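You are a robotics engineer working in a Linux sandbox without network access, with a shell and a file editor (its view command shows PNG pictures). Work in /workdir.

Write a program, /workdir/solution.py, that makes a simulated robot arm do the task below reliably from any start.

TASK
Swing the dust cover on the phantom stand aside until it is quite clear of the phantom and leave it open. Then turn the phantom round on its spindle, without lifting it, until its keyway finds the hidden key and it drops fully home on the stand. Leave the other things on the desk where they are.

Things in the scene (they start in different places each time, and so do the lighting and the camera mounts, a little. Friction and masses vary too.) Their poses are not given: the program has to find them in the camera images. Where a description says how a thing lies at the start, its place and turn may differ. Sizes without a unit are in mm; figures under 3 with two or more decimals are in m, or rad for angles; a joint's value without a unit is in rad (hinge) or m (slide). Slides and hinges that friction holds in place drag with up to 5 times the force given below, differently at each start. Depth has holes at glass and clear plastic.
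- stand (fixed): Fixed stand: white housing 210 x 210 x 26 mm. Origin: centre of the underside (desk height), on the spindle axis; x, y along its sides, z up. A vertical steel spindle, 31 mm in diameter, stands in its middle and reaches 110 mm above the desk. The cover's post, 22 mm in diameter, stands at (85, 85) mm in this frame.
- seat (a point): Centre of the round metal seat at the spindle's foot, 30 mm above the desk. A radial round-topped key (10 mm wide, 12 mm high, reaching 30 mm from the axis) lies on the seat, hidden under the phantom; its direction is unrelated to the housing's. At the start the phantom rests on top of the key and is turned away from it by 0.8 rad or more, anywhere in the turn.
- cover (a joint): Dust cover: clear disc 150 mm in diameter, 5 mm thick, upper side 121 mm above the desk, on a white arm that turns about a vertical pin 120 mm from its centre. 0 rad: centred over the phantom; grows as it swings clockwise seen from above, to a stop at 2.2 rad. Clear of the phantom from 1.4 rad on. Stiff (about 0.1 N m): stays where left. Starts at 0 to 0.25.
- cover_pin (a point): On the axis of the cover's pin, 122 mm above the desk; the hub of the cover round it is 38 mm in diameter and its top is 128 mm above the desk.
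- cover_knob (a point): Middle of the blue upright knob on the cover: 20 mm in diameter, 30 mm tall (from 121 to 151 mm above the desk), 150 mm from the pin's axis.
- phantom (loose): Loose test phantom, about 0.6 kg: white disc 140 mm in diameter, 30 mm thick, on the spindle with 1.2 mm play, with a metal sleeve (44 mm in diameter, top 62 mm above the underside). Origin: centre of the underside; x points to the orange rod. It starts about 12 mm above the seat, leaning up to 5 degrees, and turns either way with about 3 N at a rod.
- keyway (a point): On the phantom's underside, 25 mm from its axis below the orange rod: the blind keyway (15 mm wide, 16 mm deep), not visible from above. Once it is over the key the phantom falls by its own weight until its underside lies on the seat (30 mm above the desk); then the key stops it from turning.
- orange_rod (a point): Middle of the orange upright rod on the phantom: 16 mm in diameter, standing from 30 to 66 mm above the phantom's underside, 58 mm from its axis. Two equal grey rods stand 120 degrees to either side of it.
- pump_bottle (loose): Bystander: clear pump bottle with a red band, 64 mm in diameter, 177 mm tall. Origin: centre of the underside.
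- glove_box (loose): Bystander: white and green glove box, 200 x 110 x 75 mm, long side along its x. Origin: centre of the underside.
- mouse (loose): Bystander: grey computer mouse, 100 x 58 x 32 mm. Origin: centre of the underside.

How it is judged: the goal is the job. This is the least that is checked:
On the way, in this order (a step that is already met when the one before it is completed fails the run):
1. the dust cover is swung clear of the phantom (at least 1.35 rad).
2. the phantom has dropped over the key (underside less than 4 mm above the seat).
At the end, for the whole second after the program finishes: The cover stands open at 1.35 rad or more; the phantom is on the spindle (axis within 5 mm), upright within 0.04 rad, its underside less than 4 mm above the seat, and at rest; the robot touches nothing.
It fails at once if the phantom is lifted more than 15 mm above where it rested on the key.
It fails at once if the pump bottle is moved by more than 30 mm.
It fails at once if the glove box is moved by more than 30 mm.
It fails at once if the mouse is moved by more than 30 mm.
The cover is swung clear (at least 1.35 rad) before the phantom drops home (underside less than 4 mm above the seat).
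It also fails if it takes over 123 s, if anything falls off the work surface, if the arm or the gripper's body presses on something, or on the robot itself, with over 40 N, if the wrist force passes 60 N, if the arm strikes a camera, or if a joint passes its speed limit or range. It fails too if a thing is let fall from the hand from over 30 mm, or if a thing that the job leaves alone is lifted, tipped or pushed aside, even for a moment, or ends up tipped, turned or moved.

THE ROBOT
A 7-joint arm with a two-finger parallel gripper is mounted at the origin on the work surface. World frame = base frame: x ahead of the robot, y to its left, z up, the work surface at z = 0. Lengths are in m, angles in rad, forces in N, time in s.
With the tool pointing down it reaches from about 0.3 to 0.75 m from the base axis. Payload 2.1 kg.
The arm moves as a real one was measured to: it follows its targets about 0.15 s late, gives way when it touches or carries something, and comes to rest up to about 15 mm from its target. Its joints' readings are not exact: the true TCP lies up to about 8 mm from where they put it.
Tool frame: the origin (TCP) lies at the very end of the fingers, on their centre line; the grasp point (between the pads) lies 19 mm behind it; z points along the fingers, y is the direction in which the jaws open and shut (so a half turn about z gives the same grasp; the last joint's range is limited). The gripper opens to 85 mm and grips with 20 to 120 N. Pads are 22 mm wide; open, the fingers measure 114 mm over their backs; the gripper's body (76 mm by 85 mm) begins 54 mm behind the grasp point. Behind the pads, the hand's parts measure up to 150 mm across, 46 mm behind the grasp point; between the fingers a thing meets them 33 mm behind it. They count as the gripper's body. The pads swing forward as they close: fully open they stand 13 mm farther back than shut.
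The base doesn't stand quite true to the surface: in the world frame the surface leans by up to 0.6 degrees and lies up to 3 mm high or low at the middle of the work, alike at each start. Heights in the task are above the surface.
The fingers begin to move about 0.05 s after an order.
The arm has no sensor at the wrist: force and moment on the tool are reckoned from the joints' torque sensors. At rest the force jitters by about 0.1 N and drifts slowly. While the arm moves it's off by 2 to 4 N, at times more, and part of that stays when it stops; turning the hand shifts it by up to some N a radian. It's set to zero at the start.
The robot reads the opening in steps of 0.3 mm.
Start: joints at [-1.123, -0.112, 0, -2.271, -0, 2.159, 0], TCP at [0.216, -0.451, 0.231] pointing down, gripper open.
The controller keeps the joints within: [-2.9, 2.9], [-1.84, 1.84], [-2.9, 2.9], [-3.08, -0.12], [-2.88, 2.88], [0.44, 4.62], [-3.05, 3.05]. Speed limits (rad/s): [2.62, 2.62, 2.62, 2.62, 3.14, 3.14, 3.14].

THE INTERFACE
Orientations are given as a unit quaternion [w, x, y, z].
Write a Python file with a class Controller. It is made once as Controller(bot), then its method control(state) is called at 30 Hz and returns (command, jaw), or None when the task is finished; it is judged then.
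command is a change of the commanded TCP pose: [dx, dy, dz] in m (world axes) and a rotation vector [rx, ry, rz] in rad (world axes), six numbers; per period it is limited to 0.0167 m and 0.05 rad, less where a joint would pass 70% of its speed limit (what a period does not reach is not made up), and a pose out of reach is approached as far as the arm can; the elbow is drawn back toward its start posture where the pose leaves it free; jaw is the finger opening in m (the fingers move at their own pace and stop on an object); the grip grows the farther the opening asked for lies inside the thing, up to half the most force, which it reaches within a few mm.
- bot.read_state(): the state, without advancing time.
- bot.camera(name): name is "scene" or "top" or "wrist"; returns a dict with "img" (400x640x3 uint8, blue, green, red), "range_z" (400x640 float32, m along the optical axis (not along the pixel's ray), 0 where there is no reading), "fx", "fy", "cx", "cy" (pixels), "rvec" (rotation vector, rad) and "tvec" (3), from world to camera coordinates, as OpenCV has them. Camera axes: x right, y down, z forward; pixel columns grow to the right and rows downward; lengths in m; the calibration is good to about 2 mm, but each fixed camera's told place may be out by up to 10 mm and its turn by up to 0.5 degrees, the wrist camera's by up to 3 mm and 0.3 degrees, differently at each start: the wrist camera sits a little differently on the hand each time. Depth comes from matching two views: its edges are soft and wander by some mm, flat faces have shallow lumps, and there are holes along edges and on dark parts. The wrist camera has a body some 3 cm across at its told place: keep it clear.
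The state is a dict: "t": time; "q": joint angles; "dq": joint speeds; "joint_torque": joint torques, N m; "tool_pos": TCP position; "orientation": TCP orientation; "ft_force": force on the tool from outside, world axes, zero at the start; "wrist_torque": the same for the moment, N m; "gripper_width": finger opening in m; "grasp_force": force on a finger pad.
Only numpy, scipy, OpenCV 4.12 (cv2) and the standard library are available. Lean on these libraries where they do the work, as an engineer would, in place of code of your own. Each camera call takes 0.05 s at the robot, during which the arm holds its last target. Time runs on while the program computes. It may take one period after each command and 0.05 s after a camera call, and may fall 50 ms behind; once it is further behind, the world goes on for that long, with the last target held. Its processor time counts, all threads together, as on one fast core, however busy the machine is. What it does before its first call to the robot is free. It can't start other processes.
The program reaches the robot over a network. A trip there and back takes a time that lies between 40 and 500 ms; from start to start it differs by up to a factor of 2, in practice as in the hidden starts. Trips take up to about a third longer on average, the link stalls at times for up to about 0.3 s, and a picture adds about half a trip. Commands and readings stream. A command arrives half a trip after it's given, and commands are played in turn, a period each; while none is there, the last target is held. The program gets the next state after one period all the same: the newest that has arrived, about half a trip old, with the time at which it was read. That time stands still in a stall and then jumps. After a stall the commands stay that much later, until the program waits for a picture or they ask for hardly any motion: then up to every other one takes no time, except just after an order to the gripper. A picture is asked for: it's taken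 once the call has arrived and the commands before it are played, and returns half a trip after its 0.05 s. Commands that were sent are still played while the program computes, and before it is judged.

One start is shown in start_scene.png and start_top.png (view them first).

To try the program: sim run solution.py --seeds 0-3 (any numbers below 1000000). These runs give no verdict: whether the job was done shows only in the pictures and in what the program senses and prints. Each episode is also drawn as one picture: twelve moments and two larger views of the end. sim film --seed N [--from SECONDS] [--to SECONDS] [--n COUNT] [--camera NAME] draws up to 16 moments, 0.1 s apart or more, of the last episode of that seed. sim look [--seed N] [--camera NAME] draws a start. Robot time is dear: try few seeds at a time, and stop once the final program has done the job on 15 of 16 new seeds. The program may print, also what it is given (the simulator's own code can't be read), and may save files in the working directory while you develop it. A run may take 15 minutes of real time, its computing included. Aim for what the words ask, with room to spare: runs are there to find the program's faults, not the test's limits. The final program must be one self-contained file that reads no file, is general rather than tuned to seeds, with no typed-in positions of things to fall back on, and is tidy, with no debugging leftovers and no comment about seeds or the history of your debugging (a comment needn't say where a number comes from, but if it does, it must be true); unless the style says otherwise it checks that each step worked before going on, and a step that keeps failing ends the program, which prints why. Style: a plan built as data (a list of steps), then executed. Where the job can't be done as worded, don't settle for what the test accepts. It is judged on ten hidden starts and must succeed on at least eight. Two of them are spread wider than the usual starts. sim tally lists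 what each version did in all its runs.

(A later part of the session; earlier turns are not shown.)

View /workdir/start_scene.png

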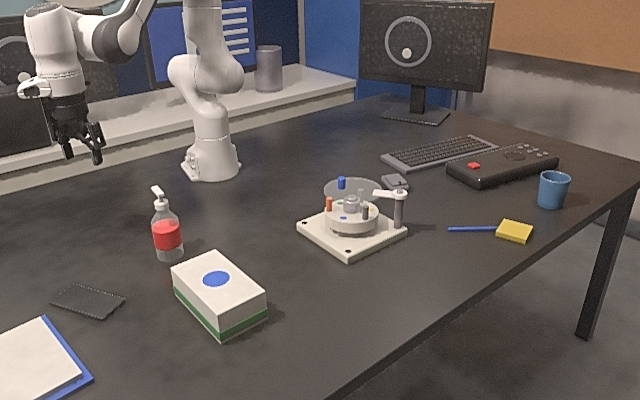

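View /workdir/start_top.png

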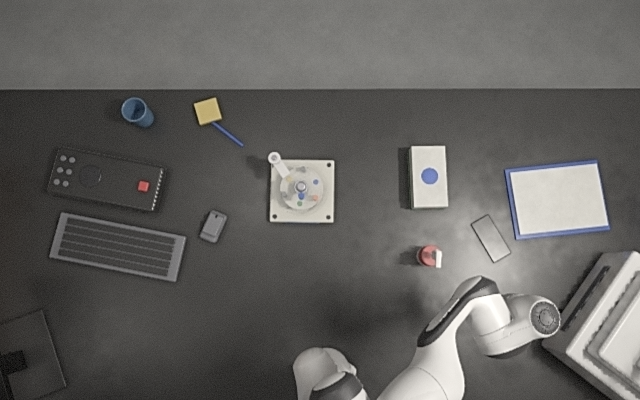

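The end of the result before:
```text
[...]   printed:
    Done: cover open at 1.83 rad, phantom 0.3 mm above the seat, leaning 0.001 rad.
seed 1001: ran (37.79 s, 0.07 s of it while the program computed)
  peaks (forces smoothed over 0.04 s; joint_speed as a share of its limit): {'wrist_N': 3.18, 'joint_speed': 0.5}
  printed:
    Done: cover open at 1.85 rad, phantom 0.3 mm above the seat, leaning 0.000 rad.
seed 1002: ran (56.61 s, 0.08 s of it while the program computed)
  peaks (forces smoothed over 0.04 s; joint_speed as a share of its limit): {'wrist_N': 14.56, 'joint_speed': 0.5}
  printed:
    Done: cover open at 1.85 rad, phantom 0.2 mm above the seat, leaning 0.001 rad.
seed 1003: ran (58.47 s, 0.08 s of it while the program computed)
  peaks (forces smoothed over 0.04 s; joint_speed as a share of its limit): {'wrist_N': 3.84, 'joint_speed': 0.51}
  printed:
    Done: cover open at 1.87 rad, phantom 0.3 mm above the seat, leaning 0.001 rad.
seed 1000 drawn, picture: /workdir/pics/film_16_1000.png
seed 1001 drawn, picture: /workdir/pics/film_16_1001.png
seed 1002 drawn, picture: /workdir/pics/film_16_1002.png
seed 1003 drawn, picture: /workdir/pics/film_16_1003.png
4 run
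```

```bash
cd /workdir; sim run solution.py --seeds 1004-1009
```

```text
seed 1004: ran (56.85 s, 0.08 s of it while the program computed)
  peaks (forces smoothed over 0.04 s; joint_speed as a share of its limit): {'wrist_N': 2.96, 'joint_speed': 0.49}
  printed:
    Done: cover open at 1.86 rad, phantom 0.2 mm above the seat, leaning 0.001 rad.
seed 1005: ran (59.58 s, 0.07 s of it while the program computed)
  peaks (forces smoothed over 0.04 s; joint_speed as a share of its limit): {'wrist_N': 3.55, 'joint_speed': 0.5}
  printed:
    Done: cover open at 1.82 rad, phantom 0.4 mm above the seat, leaning 0.001 rad.
seed 1006: ran (44.19 s, 0.07 s of it while the program computed)
  peaks (forces smoothed over 0.04 s; joint_speed as a share of its limit): {'wrist_N': 8.17, 'joint_speed': 0.48}
  printed:
    Done: cover open at 1.83 rad, phantom 0.3 mm above the seat, leaning 0.001 rad.
seed 1007: ran (51.83 s, 0.07 s of it while the program computed)
  peaks (forces smoothed over 0.04 s; joint_speed as a share of its limit): {'wrist_N': 4.67, 'joint_speed': 0.49}
  printed:
    Done: cover open at 1.83 rad, phantom 0.3 mm above the seat, leaning 0.002 rad.
seed 1008: ran (69.23 s, 0.09 s of it while the program computed)
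  peaks (forces smoothed over 0.04 s; joint_speed as a share of its limit): {'wrist_N': 12.22, 'joint_speed': 0.51}
  printed:
    Done: cover open at 1.84 rad, phantom 0.1 mm above the seat, leaning 0.003 rad.
seed 1009: ran (68.2 s, 0.07 s of it while the program computed)
  peaks (forces smoothed over 0.04 s; joint_speed as a share of its limit): {'wrist_N': 2.81, 'joint_speed': 0.48}
  printed:
    Done: cover open at 1.86 rad, phantom 0.2 mm above the seat, leaning 0.001 rad.
seed 1004 drawn, picture: /workdir/pics/film_22_1004.png
seed 1005 drawn, picture: /workdir/pics/film_22_1005.png
seed 1006 drawn, picture: /workdir/pics/film_22_1006.png
seed 1007 drawn, picture: /workdir/pics/film_22_1007.png
seed 1008 drawn, picture: /workdir/pics/film_22_1008.png
seed 1009 drawn, picture: /workdir/pics/film_22_1009.png
6 run
```

View /workdir/pics/film_22_1008.png

```bash
cd /workdir; sim run solution.py --seeds 1010-1015
```

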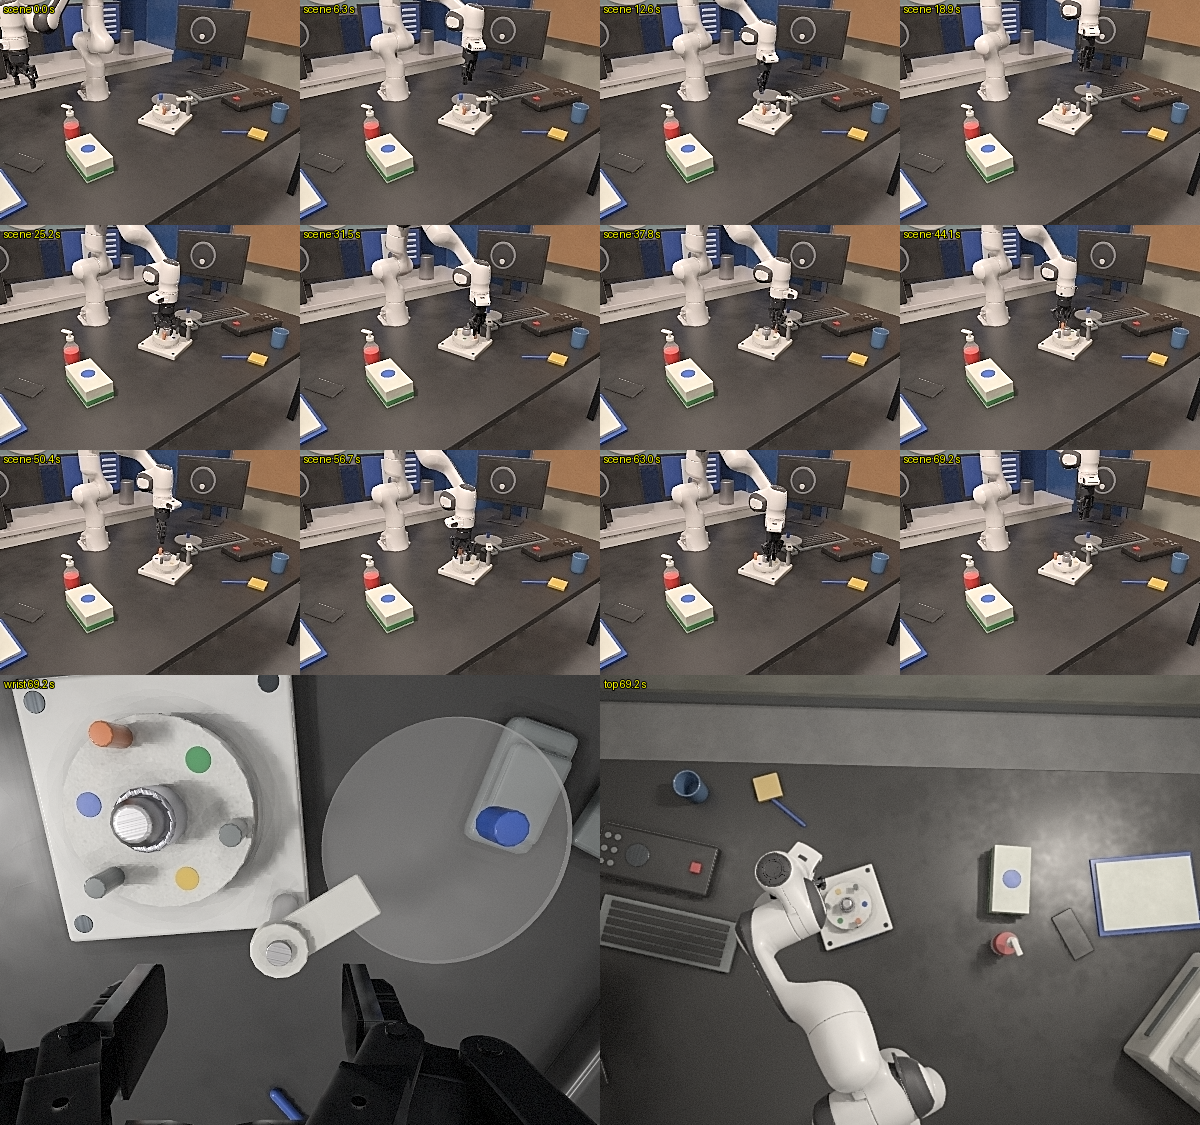

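```text
seed 1010: ran (43.58 s, 0.07 s of it while the program computed)
  peaks (forces smoothed over 0.04 s; joint_speed as a share of its limit): {'wrist_N': 11.2, 'joint_speed': 0.51}
  printed:
    Done: cover open at 1.85 rad, phantom 0.2 mm above the seat, leaning 0.001 rad.
seed 1011: ran (51.95 s, 0.07 s of it while the program computed)
  peaks (forces smoothed over 0.04 s; joint_speed as a share of its limit): {'wrist_N': 3.85, 'joint_speed': 0.5}
  printed:
    Done: cover open at 1.86 rad, phantom 0.0 mm above the seat, leaning 0.001 rad.
seed 1012: ran (58.93 s, 0.1 s of it while the program computed)
  peaks (forces smoothed over 0.04 s; joint_speed as a share of its limit): {'wrist_N': 5.29, 'joint_speed': 0.51}
  printed:
    Done: cover open at 1.86 rad, phantom 0.0 mm above the seat, leaning 0.002 rad.
seed 1013: ran (58.81 s, 0.07 s of it while the program computed)
  peaks (forces smoothed over 0.04 s; joint_speed as a share of its limit): {'wrist_N': 3.38, 'joint_speed': 0.5}
  printed:
    Done: cover open at 1.83 rad, phantom 0.3 mm above the seat, leaning 0.000 rad.
seed 1014: ran (50.66 s, 0.07 s of it while the program computed)
  peaks (forces smoothed over 0.04 s; joint_speed as a share of its limit): {'wrist_N': 3.66, 'joint_speed': 0.51}
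  printed:
    Done: cover open at 1.85 rad, phantom 0.0 mm above the seat, leaning 0.002 rad.
seed 1015: ran (58.95 s, 0.06 s of it while the program computed)
  peaks (forces smoothed over 0.04 s; joint_speed as a share of its limit): {'wrist_N': 2.83, 'joint_speed': 0.47}
  printed:
    Done: cover open at 1.87 rad, phantom 0.0 mm above the seat, leaning 0.001 rad.
seed 1010 drawn, picture: /workdir/pics/film_28_1010.png
seed 1011 drawn, picture: /workdir/pics/film_28_1011.png
seed 1012 drawn, picture: /workdir/pics/film_28_1012.png
seed 1013 drawn, picture: /workdir/pics/film_28_1013.png
seed 1014 drawn, picture: /workdir/pics/film_28_1014.png
seed 1015 drawn, picture: /workdir/pics/film_28_1015.png
6 run
```

```bash
cd /workdir; python3 - <<'E'
import cv2,glob,numpy as np
fs=sorted(glob.glob('pics/film_*_10[01][0-9].png'),key=lambda f:f[-8:]);print(len(fs))
W=[];D=[]
for f in fs:
    im=cv2.imread(f);W.append(cv2.resize(im[675:,:600],(450,338)))
    a=im[:225,:300];b=im[450:675,900:1200]
    D.append(cv2.resize(np.clip(cv2.absdiff(a,b).astype(int)*3,0,255).astype(np.uint8),(450,338)))
g=lambda L:cv2.vconcat([cv2.hconcat(L[i:i+4]) for i in range(0,16,4)])
cv2.imwrite('/tmp/z.png',g(W));cv2.imwrite('/tmp/y.png',g(D))
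E
sim tally; rm -rf data dev.py probe0.py probe1.py __pycache__; ls
```

View /tmp/z.png

View /tmp/y.png

```text
16
version 1, probe0.py: 6 runs, on seeds 0-5; peak wrist force 0 N, highest fall 0 mm, largest shift of a thing to be left alone 0 mm
version 2, probe1.py: 2 runs, on seeds 1-2; peak wrist force 1 N, highest fall 0 mm, largest shift of a thing to be left alone 0 mm
version 3, dev.py: 1 runs, on seeds 1; peak wrist force 10 N, highest fall 1 mm, largest shift of a thing to be left alone 0 mm
version 4, dev.py: 3 runs, on seeds 10,73,79; peak wrist force 12 N, highest fall 1 mm, largest shift of a thing to be left alone 0 mm
version 5, solution.py as it stands: 16 runs, on seeds 1000-1015; peak wrist force 15 N, highest fall 2 mm, largest shift of a thing to be left alone 0 mm
pics
solution.py
start_scene.png
start_top.png
```

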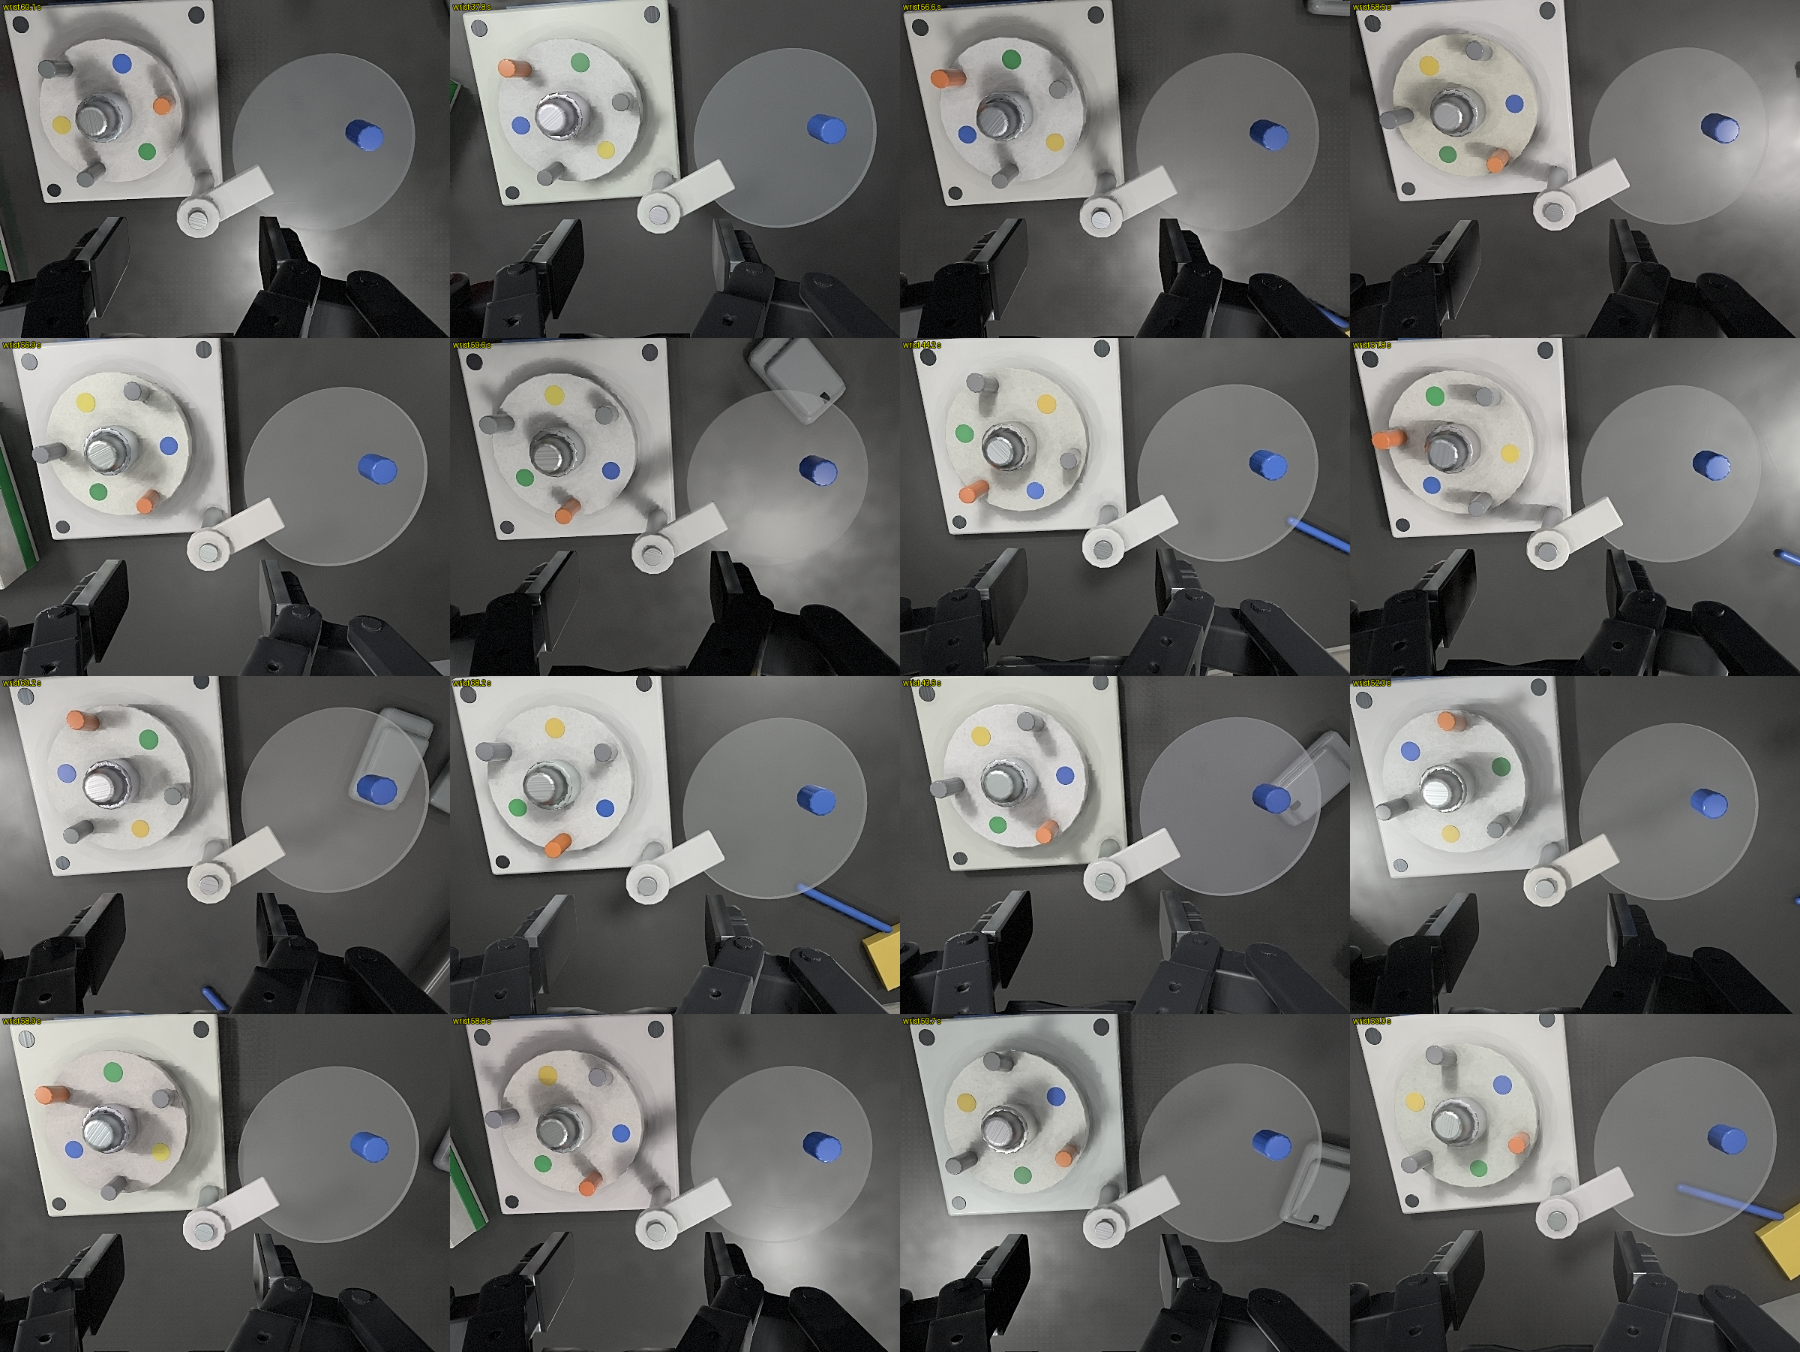

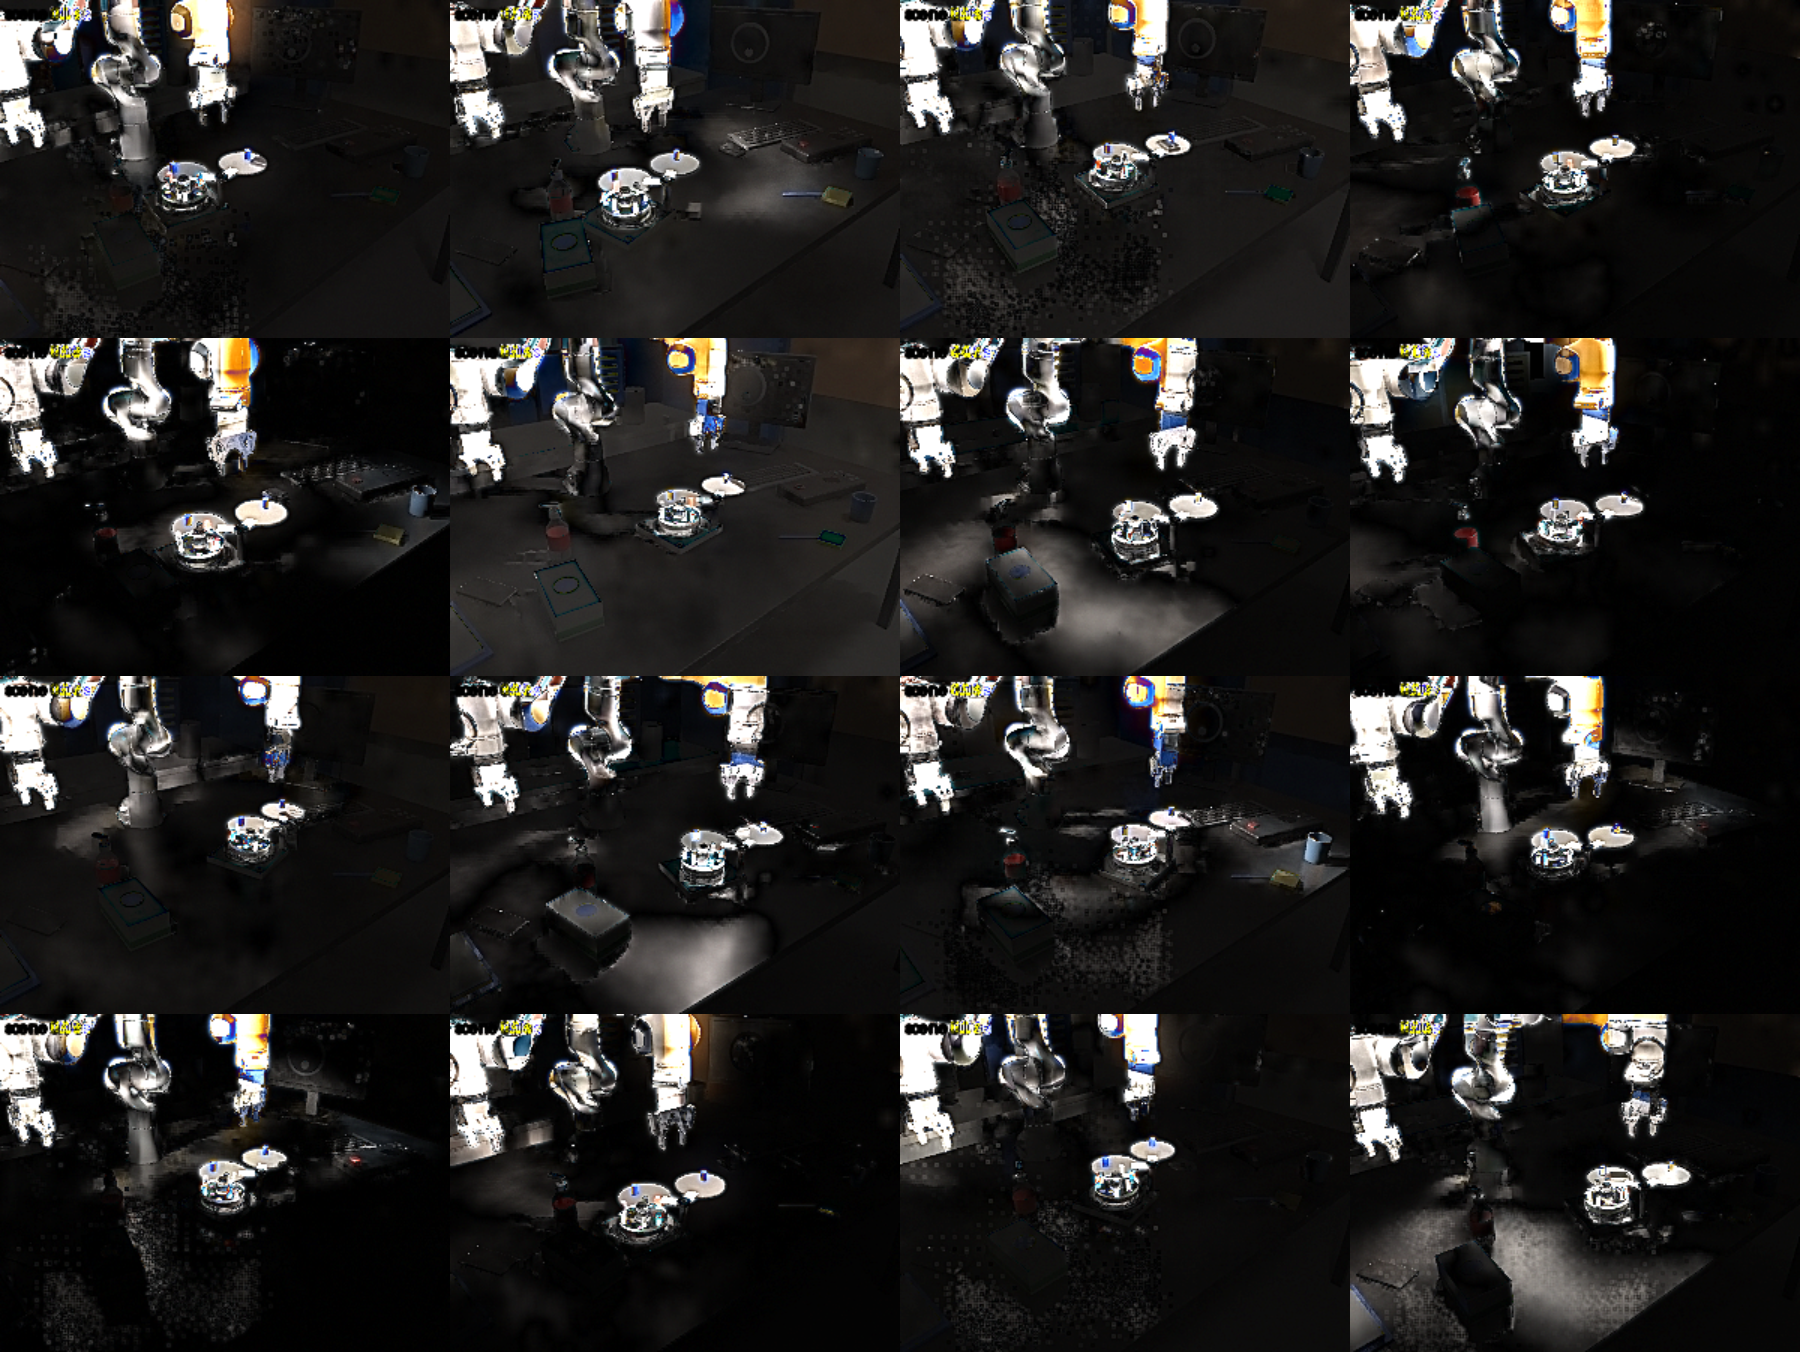

